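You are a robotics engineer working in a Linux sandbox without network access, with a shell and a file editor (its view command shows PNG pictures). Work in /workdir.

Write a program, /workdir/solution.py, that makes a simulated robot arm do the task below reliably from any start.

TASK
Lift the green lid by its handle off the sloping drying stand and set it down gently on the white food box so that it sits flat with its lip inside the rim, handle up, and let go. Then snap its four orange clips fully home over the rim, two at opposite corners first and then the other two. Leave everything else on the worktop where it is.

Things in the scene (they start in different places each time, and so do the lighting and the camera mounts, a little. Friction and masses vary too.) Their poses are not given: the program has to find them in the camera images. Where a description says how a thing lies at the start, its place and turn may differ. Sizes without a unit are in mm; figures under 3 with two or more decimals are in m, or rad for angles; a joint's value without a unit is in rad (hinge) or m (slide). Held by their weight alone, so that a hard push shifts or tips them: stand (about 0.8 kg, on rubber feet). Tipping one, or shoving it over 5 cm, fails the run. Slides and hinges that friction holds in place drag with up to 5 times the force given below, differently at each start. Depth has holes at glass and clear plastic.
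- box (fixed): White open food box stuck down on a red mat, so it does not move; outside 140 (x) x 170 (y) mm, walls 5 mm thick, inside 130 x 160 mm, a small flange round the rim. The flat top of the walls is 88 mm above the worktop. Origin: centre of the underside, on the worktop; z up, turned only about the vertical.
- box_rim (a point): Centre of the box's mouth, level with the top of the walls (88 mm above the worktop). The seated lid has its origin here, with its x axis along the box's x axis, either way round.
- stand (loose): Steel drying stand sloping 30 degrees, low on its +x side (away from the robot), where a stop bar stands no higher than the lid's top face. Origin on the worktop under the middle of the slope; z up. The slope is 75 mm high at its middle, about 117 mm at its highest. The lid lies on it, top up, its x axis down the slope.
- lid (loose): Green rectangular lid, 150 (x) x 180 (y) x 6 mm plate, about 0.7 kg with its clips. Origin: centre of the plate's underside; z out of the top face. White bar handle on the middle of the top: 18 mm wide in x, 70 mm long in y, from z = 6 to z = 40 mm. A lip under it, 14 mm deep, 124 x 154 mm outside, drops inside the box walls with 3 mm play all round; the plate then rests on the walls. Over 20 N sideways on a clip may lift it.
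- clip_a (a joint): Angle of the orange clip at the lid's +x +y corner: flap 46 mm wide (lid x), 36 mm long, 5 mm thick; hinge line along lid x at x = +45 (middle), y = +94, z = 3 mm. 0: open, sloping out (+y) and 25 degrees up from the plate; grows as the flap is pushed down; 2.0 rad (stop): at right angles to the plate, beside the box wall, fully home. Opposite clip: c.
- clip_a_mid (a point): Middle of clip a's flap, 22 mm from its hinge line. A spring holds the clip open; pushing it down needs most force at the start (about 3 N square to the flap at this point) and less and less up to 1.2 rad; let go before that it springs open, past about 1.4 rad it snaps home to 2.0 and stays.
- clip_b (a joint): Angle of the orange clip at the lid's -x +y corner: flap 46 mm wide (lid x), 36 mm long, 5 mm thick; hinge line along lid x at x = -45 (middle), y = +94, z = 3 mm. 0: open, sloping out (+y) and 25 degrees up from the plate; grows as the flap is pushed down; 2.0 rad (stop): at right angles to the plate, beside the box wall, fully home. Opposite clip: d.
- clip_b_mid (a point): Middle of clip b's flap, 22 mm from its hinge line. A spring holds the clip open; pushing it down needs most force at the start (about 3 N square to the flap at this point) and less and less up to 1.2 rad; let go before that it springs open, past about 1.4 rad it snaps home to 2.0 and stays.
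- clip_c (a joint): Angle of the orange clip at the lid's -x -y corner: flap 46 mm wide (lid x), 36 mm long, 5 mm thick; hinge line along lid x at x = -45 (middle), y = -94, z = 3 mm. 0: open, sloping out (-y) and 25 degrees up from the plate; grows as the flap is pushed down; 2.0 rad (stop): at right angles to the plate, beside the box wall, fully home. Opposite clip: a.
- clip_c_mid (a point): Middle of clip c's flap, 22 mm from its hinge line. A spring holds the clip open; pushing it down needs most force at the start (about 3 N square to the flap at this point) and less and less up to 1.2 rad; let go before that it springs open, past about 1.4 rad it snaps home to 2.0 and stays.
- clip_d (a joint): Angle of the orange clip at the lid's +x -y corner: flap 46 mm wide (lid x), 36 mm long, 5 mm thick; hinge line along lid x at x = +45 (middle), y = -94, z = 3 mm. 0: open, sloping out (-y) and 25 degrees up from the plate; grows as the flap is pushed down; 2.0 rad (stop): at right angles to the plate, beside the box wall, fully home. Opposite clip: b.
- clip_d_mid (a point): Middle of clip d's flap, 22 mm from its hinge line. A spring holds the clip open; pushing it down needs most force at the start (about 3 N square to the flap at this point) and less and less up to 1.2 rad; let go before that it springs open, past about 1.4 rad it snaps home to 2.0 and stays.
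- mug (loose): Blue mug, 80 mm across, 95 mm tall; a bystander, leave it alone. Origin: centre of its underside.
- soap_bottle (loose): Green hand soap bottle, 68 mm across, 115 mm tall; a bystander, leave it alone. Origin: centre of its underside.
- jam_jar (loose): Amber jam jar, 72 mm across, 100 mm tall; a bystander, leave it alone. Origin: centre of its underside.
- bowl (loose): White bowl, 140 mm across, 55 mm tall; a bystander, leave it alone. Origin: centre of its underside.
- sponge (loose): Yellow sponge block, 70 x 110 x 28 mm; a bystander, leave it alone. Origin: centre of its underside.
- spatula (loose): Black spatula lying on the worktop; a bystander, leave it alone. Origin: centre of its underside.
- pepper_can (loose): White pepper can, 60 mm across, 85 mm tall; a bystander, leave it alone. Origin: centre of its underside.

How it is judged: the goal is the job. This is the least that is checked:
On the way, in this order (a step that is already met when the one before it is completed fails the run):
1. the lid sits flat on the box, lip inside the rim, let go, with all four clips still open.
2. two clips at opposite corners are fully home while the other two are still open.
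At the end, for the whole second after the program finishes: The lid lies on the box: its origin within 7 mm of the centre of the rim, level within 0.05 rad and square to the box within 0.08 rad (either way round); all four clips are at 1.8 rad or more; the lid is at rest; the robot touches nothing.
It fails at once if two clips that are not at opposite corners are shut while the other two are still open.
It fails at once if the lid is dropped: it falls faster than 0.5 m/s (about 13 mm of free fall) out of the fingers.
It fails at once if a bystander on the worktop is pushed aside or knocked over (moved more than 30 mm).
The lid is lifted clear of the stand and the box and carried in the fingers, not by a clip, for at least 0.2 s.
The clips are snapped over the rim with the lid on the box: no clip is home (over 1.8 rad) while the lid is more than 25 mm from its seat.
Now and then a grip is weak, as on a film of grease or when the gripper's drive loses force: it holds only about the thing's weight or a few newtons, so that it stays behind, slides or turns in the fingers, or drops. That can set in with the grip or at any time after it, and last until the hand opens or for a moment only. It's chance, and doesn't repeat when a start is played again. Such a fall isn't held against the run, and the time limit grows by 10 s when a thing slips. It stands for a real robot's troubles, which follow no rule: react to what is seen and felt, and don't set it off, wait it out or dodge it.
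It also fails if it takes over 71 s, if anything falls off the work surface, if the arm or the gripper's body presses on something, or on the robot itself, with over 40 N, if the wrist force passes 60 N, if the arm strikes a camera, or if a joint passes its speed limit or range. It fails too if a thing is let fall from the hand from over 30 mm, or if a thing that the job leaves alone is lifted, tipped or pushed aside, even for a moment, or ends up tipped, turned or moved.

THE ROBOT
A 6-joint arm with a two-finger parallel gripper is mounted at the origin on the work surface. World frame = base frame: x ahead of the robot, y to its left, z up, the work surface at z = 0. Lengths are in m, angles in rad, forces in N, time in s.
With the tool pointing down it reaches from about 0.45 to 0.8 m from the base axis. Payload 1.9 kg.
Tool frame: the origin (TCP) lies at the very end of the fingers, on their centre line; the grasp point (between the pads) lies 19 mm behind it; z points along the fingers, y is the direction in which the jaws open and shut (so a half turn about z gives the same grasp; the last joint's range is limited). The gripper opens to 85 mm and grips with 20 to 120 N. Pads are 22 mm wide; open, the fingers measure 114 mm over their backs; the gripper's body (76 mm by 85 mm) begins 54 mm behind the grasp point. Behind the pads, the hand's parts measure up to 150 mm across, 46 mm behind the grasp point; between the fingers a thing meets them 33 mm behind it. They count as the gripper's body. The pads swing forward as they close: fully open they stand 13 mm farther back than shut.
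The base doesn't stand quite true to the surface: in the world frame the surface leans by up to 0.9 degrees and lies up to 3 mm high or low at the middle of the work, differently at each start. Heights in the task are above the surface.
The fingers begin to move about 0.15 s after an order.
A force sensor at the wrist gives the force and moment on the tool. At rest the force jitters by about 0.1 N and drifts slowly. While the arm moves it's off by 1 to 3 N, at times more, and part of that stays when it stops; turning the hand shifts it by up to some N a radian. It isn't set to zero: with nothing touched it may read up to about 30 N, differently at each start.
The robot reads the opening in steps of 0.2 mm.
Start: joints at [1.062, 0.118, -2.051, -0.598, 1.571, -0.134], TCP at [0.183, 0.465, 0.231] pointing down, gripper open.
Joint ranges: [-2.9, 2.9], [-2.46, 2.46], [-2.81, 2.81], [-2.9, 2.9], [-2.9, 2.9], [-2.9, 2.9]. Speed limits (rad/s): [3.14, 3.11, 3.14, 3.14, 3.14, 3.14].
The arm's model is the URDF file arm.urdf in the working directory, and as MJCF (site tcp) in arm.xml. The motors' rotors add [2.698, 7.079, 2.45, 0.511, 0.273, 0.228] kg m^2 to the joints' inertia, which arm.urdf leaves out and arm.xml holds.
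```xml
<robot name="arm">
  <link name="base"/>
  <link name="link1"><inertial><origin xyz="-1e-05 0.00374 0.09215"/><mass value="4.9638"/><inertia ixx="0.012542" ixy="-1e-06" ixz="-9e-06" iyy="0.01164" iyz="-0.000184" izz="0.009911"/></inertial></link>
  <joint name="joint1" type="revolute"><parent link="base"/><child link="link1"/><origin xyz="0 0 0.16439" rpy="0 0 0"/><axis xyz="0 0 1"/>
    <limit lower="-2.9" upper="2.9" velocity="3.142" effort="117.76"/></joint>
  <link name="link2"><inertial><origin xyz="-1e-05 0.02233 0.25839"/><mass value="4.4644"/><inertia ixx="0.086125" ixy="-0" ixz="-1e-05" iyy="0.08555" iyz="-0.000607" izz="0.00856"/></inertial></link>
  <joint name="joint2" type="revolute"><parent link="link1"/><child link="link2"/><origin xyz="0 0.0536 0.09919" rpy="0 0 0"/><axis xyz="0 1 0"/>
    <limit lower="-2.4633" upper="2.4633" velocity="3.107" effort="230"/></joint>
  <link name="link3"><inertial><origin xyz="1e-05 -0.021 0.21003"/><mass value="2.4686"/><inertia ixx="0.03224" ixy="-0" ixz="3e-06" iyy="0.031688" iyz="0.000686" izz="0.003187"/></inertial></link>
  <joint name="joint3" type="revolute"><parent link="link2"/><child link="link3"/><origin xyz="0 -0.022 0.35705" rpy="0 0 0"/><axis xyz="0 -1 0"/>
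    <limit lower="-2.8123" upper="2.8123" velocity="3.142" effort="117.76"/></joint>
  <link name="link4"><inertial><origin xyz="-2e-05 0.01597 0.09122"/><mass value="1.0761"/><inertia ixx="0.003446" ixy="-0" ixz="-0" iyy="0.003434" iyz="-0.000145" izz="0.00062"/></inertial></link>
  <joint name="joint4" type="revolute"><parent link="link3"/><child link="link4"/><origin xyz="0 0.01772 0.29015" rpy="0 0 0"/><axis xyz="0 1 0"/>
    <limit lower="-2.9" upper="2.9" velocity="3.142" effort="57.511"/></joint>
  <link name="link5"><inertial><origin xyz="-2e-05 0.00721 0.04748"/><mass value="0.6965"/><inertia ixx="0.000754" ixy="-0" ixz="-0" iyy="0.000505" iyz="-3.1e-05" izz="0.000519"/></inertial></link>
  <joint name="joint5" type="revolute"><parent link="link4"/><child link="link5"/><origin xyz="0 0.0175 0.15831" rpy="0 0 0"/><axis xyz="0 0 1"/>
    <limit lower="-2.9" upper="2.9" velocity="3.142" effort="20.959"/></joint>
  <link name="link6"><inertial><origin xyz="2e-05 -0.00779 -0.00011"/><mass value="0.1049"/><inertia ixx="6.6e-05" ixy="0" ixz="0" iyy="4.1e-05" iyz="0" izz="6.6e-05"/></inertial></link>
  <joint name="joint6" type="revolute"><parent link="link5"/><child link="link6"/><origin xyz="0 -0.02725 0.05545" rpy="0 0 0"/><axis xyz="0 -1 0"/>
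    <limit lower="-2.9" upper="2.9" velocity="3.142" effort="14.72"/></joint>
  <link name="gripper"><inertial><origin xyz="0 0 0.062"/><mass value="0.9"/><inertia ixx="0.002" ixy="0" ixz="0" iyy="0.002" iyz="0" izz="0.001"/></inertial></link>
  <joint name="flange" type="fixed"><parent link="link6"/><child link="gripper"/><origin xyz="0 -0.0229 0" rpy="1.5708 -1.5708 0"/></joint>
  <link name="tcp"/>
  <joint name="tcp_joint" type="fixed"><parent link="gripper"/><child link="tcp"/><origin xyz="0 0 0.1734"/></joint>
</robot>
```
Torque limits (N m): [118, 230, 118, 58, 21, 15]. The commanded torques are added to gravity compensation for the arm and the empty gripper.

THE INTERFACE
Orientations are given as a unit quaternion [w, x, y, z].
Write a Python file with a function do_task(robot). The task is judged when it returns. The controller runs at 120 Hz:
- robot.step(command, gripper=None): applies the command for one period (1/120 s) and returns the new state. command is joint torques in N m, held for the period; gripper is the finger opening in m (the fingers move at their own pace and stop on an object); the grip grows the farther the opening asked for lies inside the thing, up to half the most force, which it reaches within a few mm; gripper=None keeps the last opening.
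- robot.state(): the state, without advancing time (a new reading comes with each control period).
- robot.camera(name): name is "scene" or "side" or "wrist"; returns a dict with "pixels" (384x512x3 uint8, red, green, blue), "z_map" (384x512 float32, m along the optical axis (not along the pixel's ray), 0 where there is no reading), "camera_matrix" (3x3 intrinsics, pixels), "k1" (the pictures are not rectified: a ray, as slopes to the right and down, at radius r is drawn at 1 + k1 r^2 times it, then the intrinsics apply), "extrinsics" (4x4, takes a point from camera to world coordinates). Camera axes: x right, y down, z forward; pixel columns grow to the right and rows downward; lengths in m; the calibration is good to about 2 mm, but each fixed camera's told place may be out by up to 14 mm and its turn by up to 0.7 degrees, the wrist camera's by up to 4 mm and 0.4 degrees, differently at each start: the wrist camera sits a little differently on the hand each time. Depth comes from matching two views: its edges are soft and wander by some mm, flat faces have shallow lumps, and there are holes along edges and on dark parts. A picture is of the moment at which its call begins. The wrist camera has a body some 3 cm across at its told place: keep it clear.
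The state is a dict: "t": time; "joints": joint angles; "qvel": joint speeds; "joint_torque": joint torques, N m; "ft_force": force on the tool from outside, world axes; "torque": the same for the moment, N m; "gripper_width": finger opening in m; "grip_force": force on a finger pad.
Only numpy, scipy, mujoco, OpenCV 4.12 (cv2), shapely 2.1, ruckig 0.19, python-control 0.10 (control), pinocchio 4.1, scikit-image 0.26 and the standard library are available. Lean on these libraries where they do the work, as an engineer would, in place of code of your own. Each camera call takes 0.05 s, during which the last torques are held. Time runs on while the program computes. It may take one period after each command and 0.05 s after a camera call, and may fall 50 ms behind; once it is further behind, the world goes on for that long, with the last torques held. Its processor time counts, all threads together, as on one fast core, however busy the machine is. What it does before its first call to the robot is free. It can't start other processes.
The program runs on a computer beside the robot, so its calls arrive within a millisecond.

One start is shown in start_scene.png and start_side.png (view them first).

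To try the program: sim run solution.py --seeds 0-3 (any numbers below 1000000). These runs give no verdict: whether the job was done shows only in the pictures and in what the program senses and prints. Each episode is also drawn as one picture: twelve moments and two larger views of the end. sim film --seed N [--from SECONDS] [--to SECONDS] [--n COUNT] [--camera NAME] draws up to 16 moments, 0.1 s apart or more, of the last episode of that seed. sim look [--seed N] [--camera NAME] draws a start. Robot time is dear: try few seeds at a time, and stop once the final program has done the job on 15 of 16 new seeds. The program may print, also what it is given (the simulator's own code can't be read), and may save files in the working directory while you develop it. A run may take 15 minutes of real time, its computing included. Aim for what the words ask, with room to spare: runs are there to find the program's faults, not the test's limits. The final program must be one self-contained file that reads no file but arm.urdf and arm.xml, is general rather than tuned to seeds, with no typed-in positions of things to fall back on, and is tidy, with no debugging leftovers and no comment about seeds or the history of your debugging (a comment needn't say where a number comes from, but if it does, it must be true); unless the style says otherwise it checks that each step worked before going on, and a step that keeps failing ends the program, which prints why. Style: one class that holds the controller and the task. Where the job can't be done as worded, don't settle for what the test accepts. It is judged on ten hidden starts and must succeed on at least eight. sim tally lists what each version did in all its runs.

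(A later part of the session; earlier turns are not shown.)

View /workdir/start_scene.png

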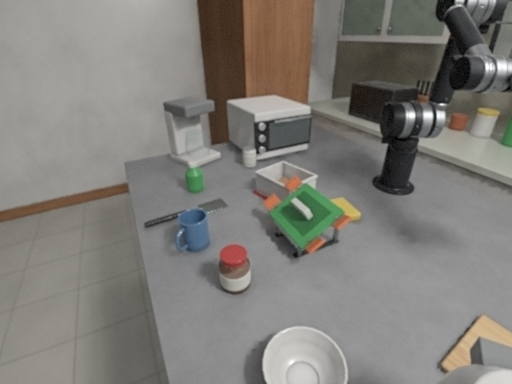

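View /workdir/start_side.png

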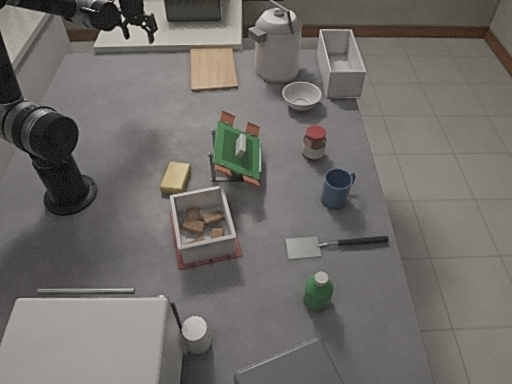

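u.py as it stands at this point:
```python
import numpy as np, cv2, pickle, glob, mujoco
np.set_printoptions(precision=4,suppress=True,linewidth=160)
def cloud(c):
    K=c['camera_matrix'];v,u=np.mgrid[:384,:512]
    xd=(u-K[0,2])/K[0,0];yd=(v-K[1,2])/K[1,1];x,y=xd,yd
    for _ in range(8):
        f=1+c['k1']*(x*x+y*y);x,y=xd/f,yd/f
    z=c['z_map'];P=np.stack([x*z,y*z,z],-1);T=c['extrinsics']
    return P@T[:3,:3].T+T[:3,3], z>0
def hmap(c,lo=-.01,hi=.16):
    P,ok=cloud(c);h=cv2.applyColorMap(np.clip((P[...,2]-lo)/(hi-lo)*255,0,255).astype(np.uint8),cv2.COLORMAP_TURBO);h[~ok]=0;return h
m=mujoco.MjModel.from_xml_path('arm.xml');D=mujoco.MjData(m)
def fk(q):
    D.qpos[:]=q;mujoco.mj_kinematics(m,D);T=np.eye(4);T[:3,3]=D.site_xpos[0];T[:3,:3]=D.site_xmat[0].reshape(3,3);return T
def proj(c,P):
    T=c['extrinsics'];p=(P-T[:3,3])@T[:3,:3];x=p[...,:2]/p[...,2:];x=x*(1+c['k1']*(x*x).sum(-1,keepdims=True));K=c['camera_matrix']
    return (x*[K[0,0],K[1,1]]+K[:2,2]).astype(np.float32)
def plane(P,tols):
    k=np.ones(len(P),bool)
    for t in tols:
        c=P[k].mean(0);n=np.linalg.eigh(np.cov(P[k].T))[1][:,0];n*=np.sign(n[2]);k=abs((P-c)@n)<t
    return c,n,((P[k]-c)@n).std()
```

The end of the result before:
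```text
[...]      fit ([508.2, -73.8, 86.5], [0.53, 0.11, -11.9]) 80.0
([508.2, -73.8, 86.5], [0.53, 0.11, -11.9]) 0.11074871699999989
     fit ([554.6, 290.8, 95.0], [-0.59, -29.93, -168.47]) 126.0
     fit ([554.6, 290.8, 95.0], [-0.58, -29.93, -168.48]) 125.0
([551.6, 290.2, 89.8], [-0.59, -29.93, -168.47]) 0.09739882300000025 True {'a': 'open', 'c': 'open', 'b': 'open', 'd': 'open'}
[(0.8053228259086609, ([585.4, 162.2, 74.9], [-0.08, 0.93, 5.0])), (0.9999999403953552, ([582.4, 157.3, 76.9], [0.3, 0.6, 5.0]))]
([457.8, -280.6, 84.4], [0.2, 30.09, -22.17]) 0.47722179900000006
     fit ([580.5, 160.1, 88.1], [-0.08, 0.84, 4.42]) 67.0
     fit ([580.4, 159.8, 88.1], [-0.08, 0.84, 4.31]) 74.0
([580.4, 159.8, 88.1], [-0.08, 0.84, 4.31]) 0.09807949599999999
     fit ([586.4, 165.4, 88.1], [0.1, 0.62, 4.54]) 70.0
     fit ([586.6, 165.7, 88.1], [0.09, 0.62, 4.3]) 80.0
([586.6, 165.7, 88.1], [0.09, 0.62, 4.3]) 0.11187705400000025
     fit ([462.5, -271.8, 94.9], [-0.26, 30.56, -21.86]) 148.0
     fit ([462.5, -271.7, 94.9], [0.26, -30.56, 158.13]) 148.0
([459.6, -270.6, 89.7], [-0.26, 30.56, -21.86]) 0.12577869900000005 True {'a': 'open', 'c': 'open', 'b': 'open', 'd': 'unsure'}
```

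```bash
cd /workdir; cat solution.py devtail.py > dev.py; sim run dev.py --seeds 1
```

```text
seed 1: ran (43.89 s, 0.17 s of it while the program computed)
  peaks (forces smoothed over 0.04 s; joint_speed as a share of its limit): {'wrist_N': 8.76, 'joint_speed': 0.73}
  printed:
    [  3.7 s] box rim at [0.583 0.163 0.088]
       fix ([2.6, 3.1, 0.0], [-0.11, 0.09, 0.02])
       5.0 lid/box (([159.1, 425.9, -0.5], [0.0, -30.04, -26.07]), 'tool/lid', [45.3, 27.3, 146.4])
       6.0 lid/box (([158.9, 425.8, -0.5], [-0.03, -29.98, -26.01]), 'tool/lid', [-0.1, -19.7, 160.0])
       9.2 lid/box (([159.0, 425.9, 13.9], [-0.08, -29.99, -25.95]), 'tool/lid', [0.3, -0.1, 15.3])
       13.2 lid/box (([0.4, 0.1, 24.0], [0.03, -0.03, 0.03]), 'tool/lid', [-0.1, -0.1, 15.4])
       15.0 lid/box (([-0.3, 0.1, 0.4], [-0.04, -0.01, 0.04]), 'tool/lid', [-0.1, -0.1, 15.3])
       16.9 lid/box (([0.0, 0.3, 0.4], [-0.01, 0.03, 0.04]), 'tool/lid', [-0.2, -20.2, 149.5])
    [ 16.9 s] the lid is on its seat
       21.2 lid/box (([-0.8, -3.0, 0.4], [0.04, -0.04, -0.34]), 'tool/lid', [1.0, -16.4, 149.9])
       25.6 lid/box (([-0.8, -3.0, 0.4], [0.04, -0.01, -0.36]), 'tool/lid', [-0.3, -19.8, 150.0])
    [ 25.6 s] clip a is home
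       29.9 lid/box (([-0.2, -0.3, 0.4], [-0.01, 0.06, -0.79]), 'tool/lid', [-0.7, -23.1, 150.0])
    [ 29.9 s] clip c is home
       34.1 lid/box (([0.4, -3.0, 0.4], [-0.01, 0.05, -0.36]), 'tool/lid', [-0.8, -17.1, 149.9])
       38.3 lid/box (([0.4, -3.2, 0.4], [0.01, 0.01, -0.2]), 'tool/lid', [-0.0, -19.4, 149.9])
    [ 38.3 s] clip b is home
       42.3 lid/box (([-0.5, 0.4, 0.4], [-0.0, -0.01, 0.2]), 'tool/lid', [0.7, -23.8, 149.9])
    [ 42.3 s] clip d is home
    [ 42.3 s] done: the lid is on and all four clips are home
    key 568615
seed 1 drawn, picture: /workdir/pics/film_8_1.png
1 run
```

View /workdir/pics/film_8_1.png

```bash
cd /workdir; cat > v.py <<'E'
from u import *
import sys,matplotlib;matplotlib.use('Agg');import matplotlib.pyplot as plt
R=pickle.load(open(f'd/r_{sys.argv[1]}.pkl','rb'));L=R['log']
ims=[]
for s in R['shots'][2:]:
    im=np.ascontiguousarray(s['pixels'][...,::-1]);cv2.putText(im,'%.1f'%s['t'],(5,20),0,.6,(0,255,255),2);ims.append(im)
ims=ims[int(sys.argv[2]) if len(sys.argv)>2 else 0:][:12]
while len(ims)%4: ims.append(ims[0]*0)
cv2.imwrite('m.png',np.vstack([np.hstack(ims[i:i+4]) for i in range(0,len(ims),4)]))
f,a=plt.subplots(4,1,figsize=(18,11),sharex=True);t=L[:,0]
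P=np.array([fk(q)[:3,3] for q in L[:,7:13]]);Pr=np.array([fk(q)[:3,3] for q in L[:,1:7]])
a[0].plot(t,P[:,2]);a[1].plot(t,(P-Pr)*1e3);a[1].set_ylim(-2,2);a[2].plot(t,L[:,13:16]-L[0,13:16]);a[3].plot(t,L[:,16]*1e3,t,L[:,17])
for x in a:x.grid()
plt.tight_layout();plt.savefig('m2.png',dpi=90)
E
python v.py 568615 2
```

View /workdir/m.png

View /workdir/m2.png

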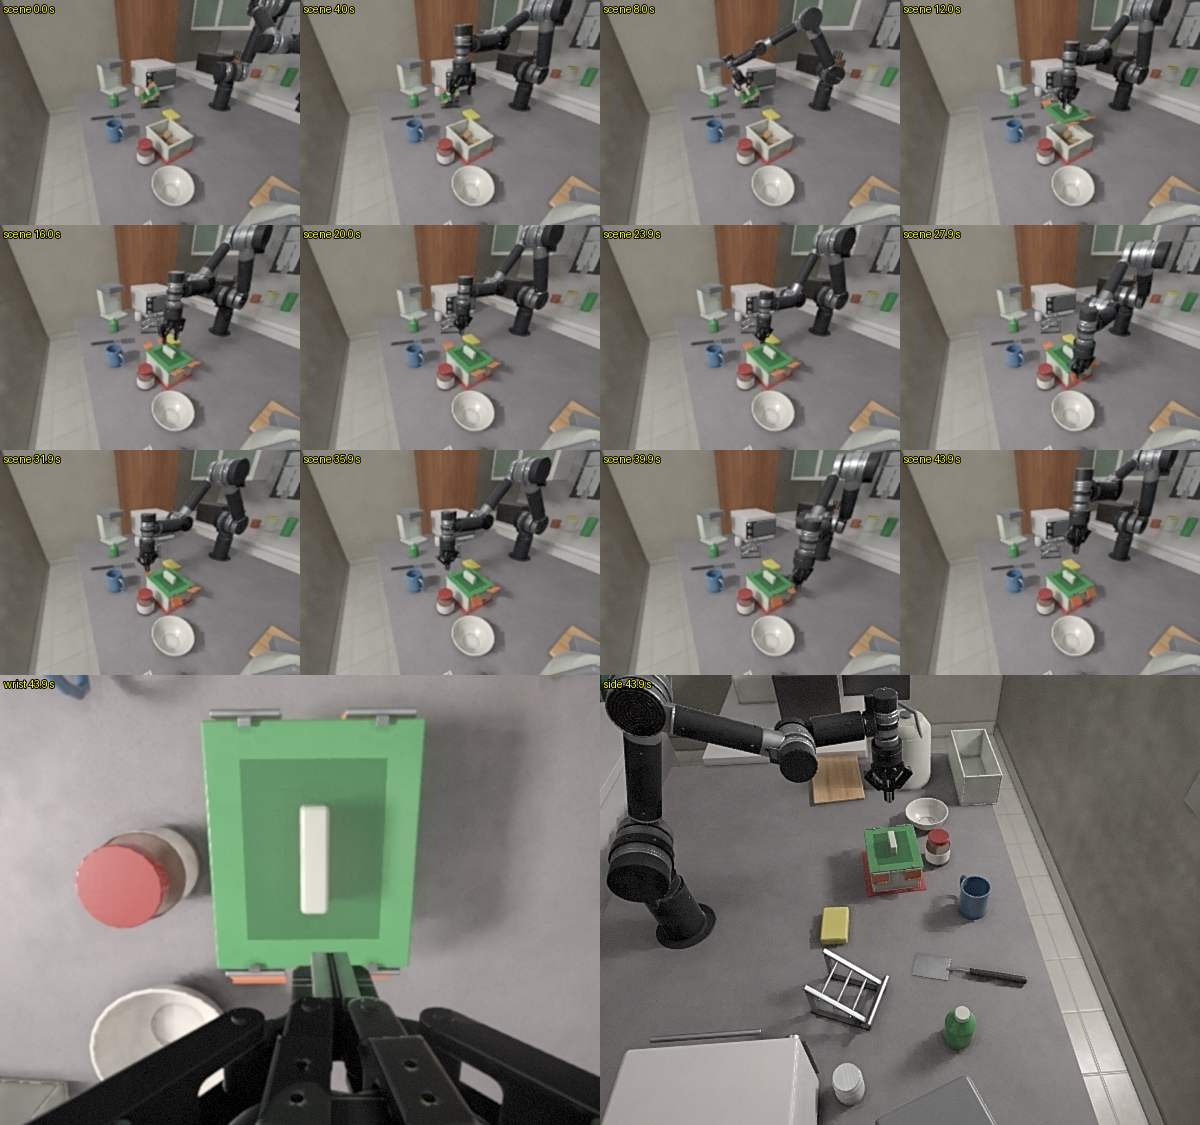

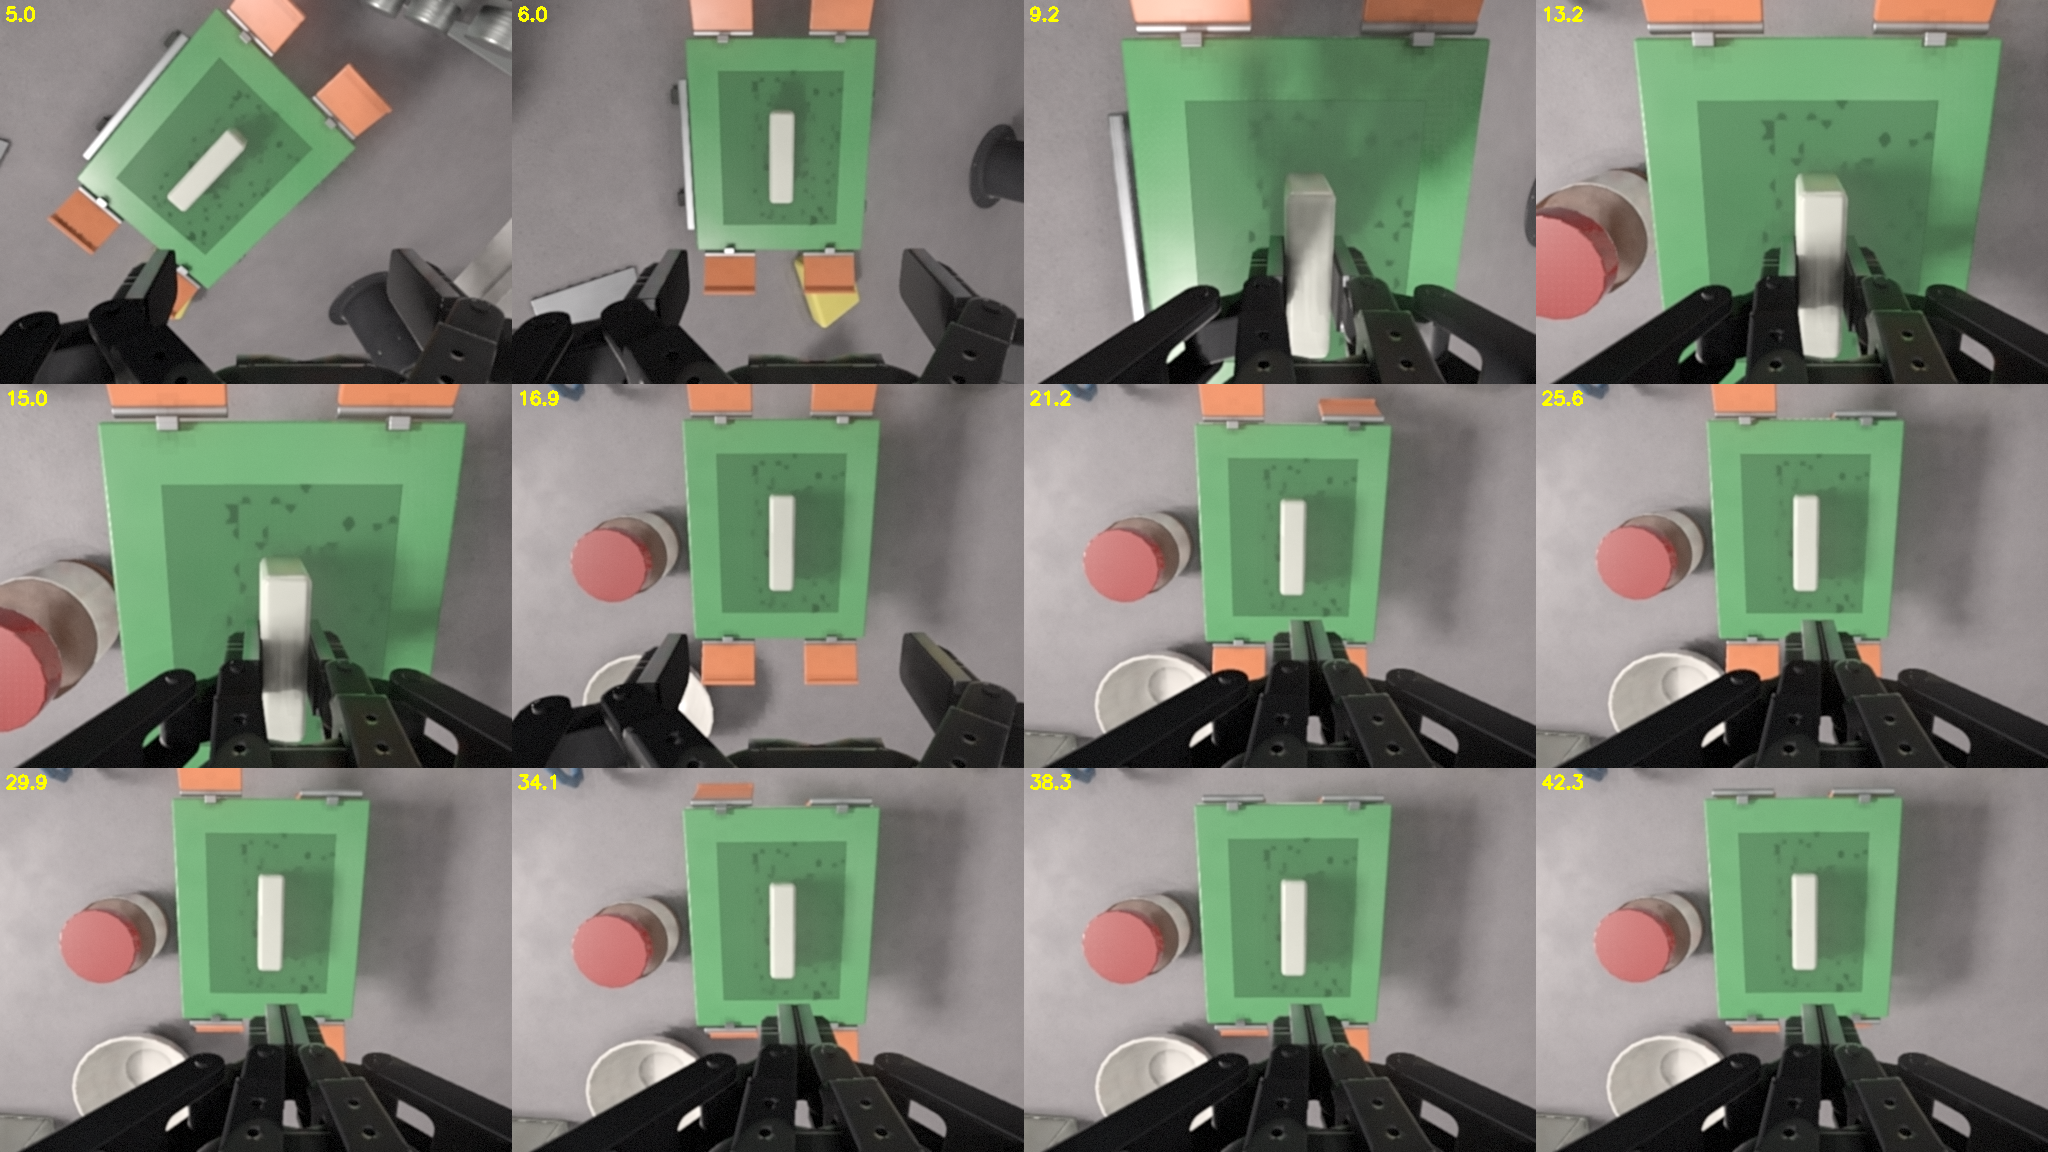

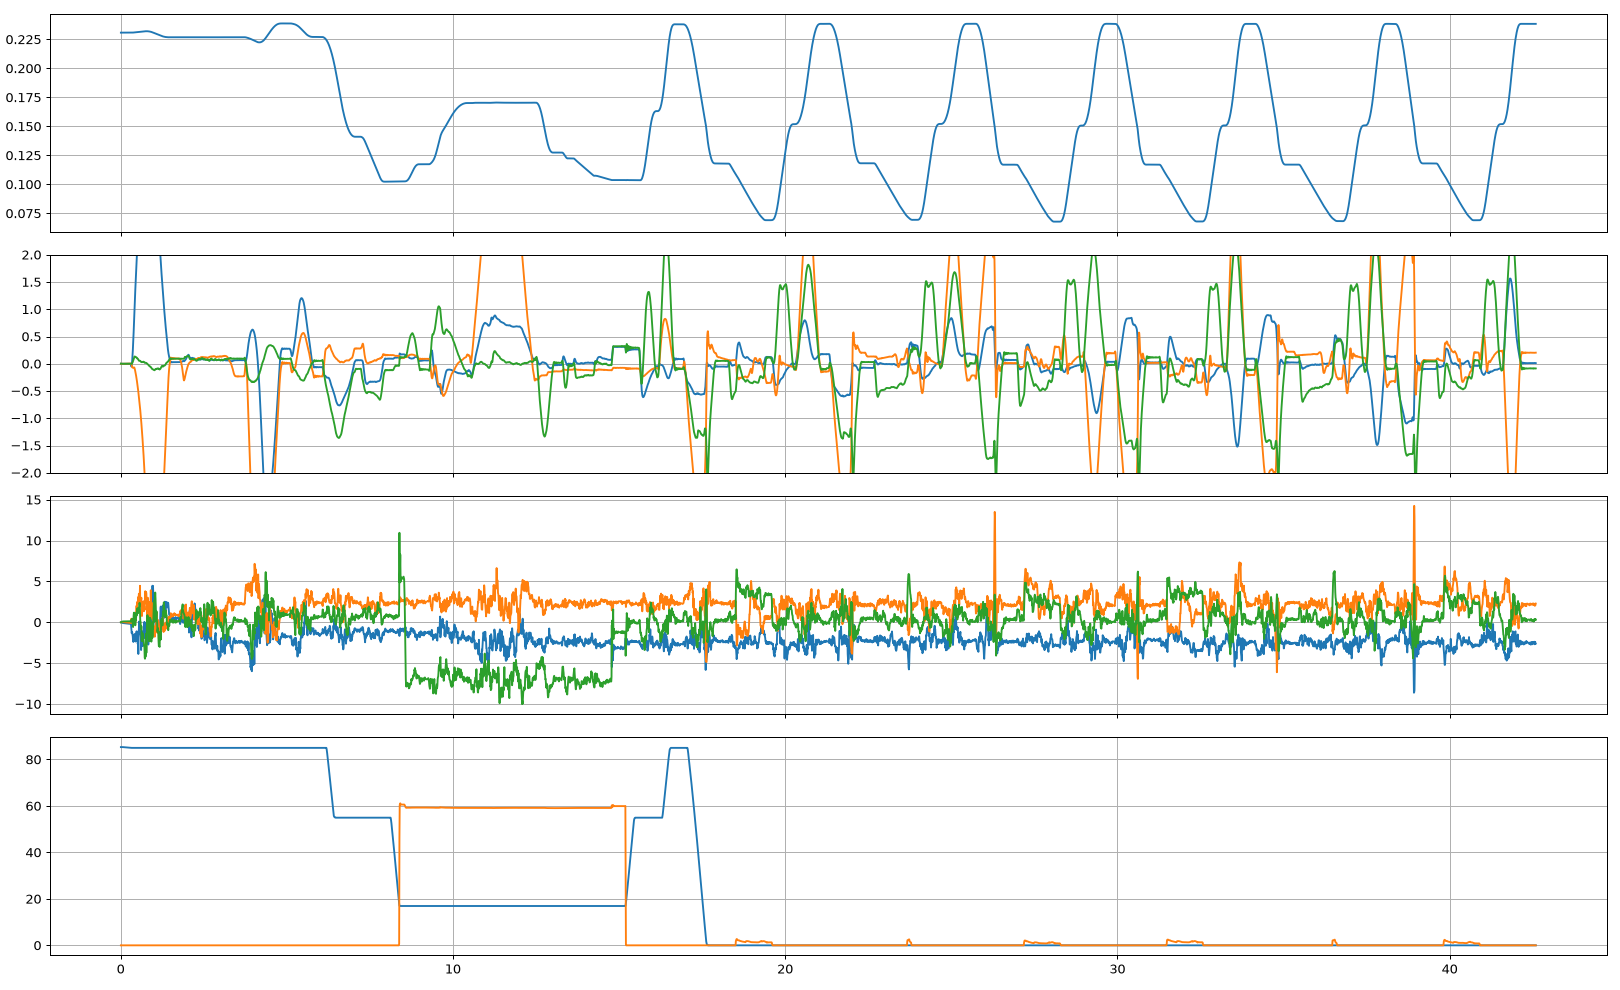

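```bash
cd /workdir; cat > v2.py <<'E'
from u import *
import sys,matplotlib;matplotlib.use('Agg');import matplotlib.pyplot as plt
R=pickle.load(open(f'd/r_{sys.argv[1]}.pkl','rb'));L=R['log'];t=L[:,0]
S=[s for s in R['shots'] if s.get('lid') is not None and s['t']>float(sys.argv[2])]
f,a=plt.subplots(3,len(S)-1,figsize=(20,10))
for i,(s,s2) in enumerate(zip(S,S[1:])):
    lid=s['lid'];k=(t>s['t'])&(t<s2['t']);P=(np.array([fk(q)[:3,3] for q in L[k,7:13]])-lid[:3,3])@lid[:3,:3];F=(L[k,13:16]-L[k,13:16][0])@lid[:3,:3];kk=P[:,2]<.03
    sg=np.sign(P[kk,1][0]);u=(P[kk,1]*sg-.105)*1e3;z=(P[kk,2]-.003)*1e3
    a[0,i].plot(t[k][kk],u,t[k][kk],z);a[1,i].plot(t[k][kk],F[kk,1]*sg,t[k][kk],F[kk,2],t[k][kk],L[k,17][kk])
    Q,ok=cloud(s2);l2=s2['lid'];Q=(Q[ok]-l2[:3,3])@l2[:3,:3];sx=np.sign(P[kk,0][0]);
    if l2[:3,0]@lid[:3,0]<0:Q[:,:2]*=-1
    Q=Q[(abs(Q[:,0]-sx*.045)<.018)&(Q[:,1]*sg>.08)&(Q[:,1]*sg<.135)&(abs(Q[:,2])<.05)]
    a[2,i].plot((Q[:,1]*sg-.094)*1e3,(Q[:,2]-.003)*1e3,'.',u,z);a[2,i].axis('equal')
for x in a.ravel():x.grid()
plt.tight_layout();plt.savefig('m2.png',dpi=90)
E
python v2.py 568615 16; sim film --seed 1 --from 18.4 --to 21.4 --n 16 --camera wrist
```

View /workdir/m2.png

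```text
picture: /workdir/pics/part_0_1.png
```

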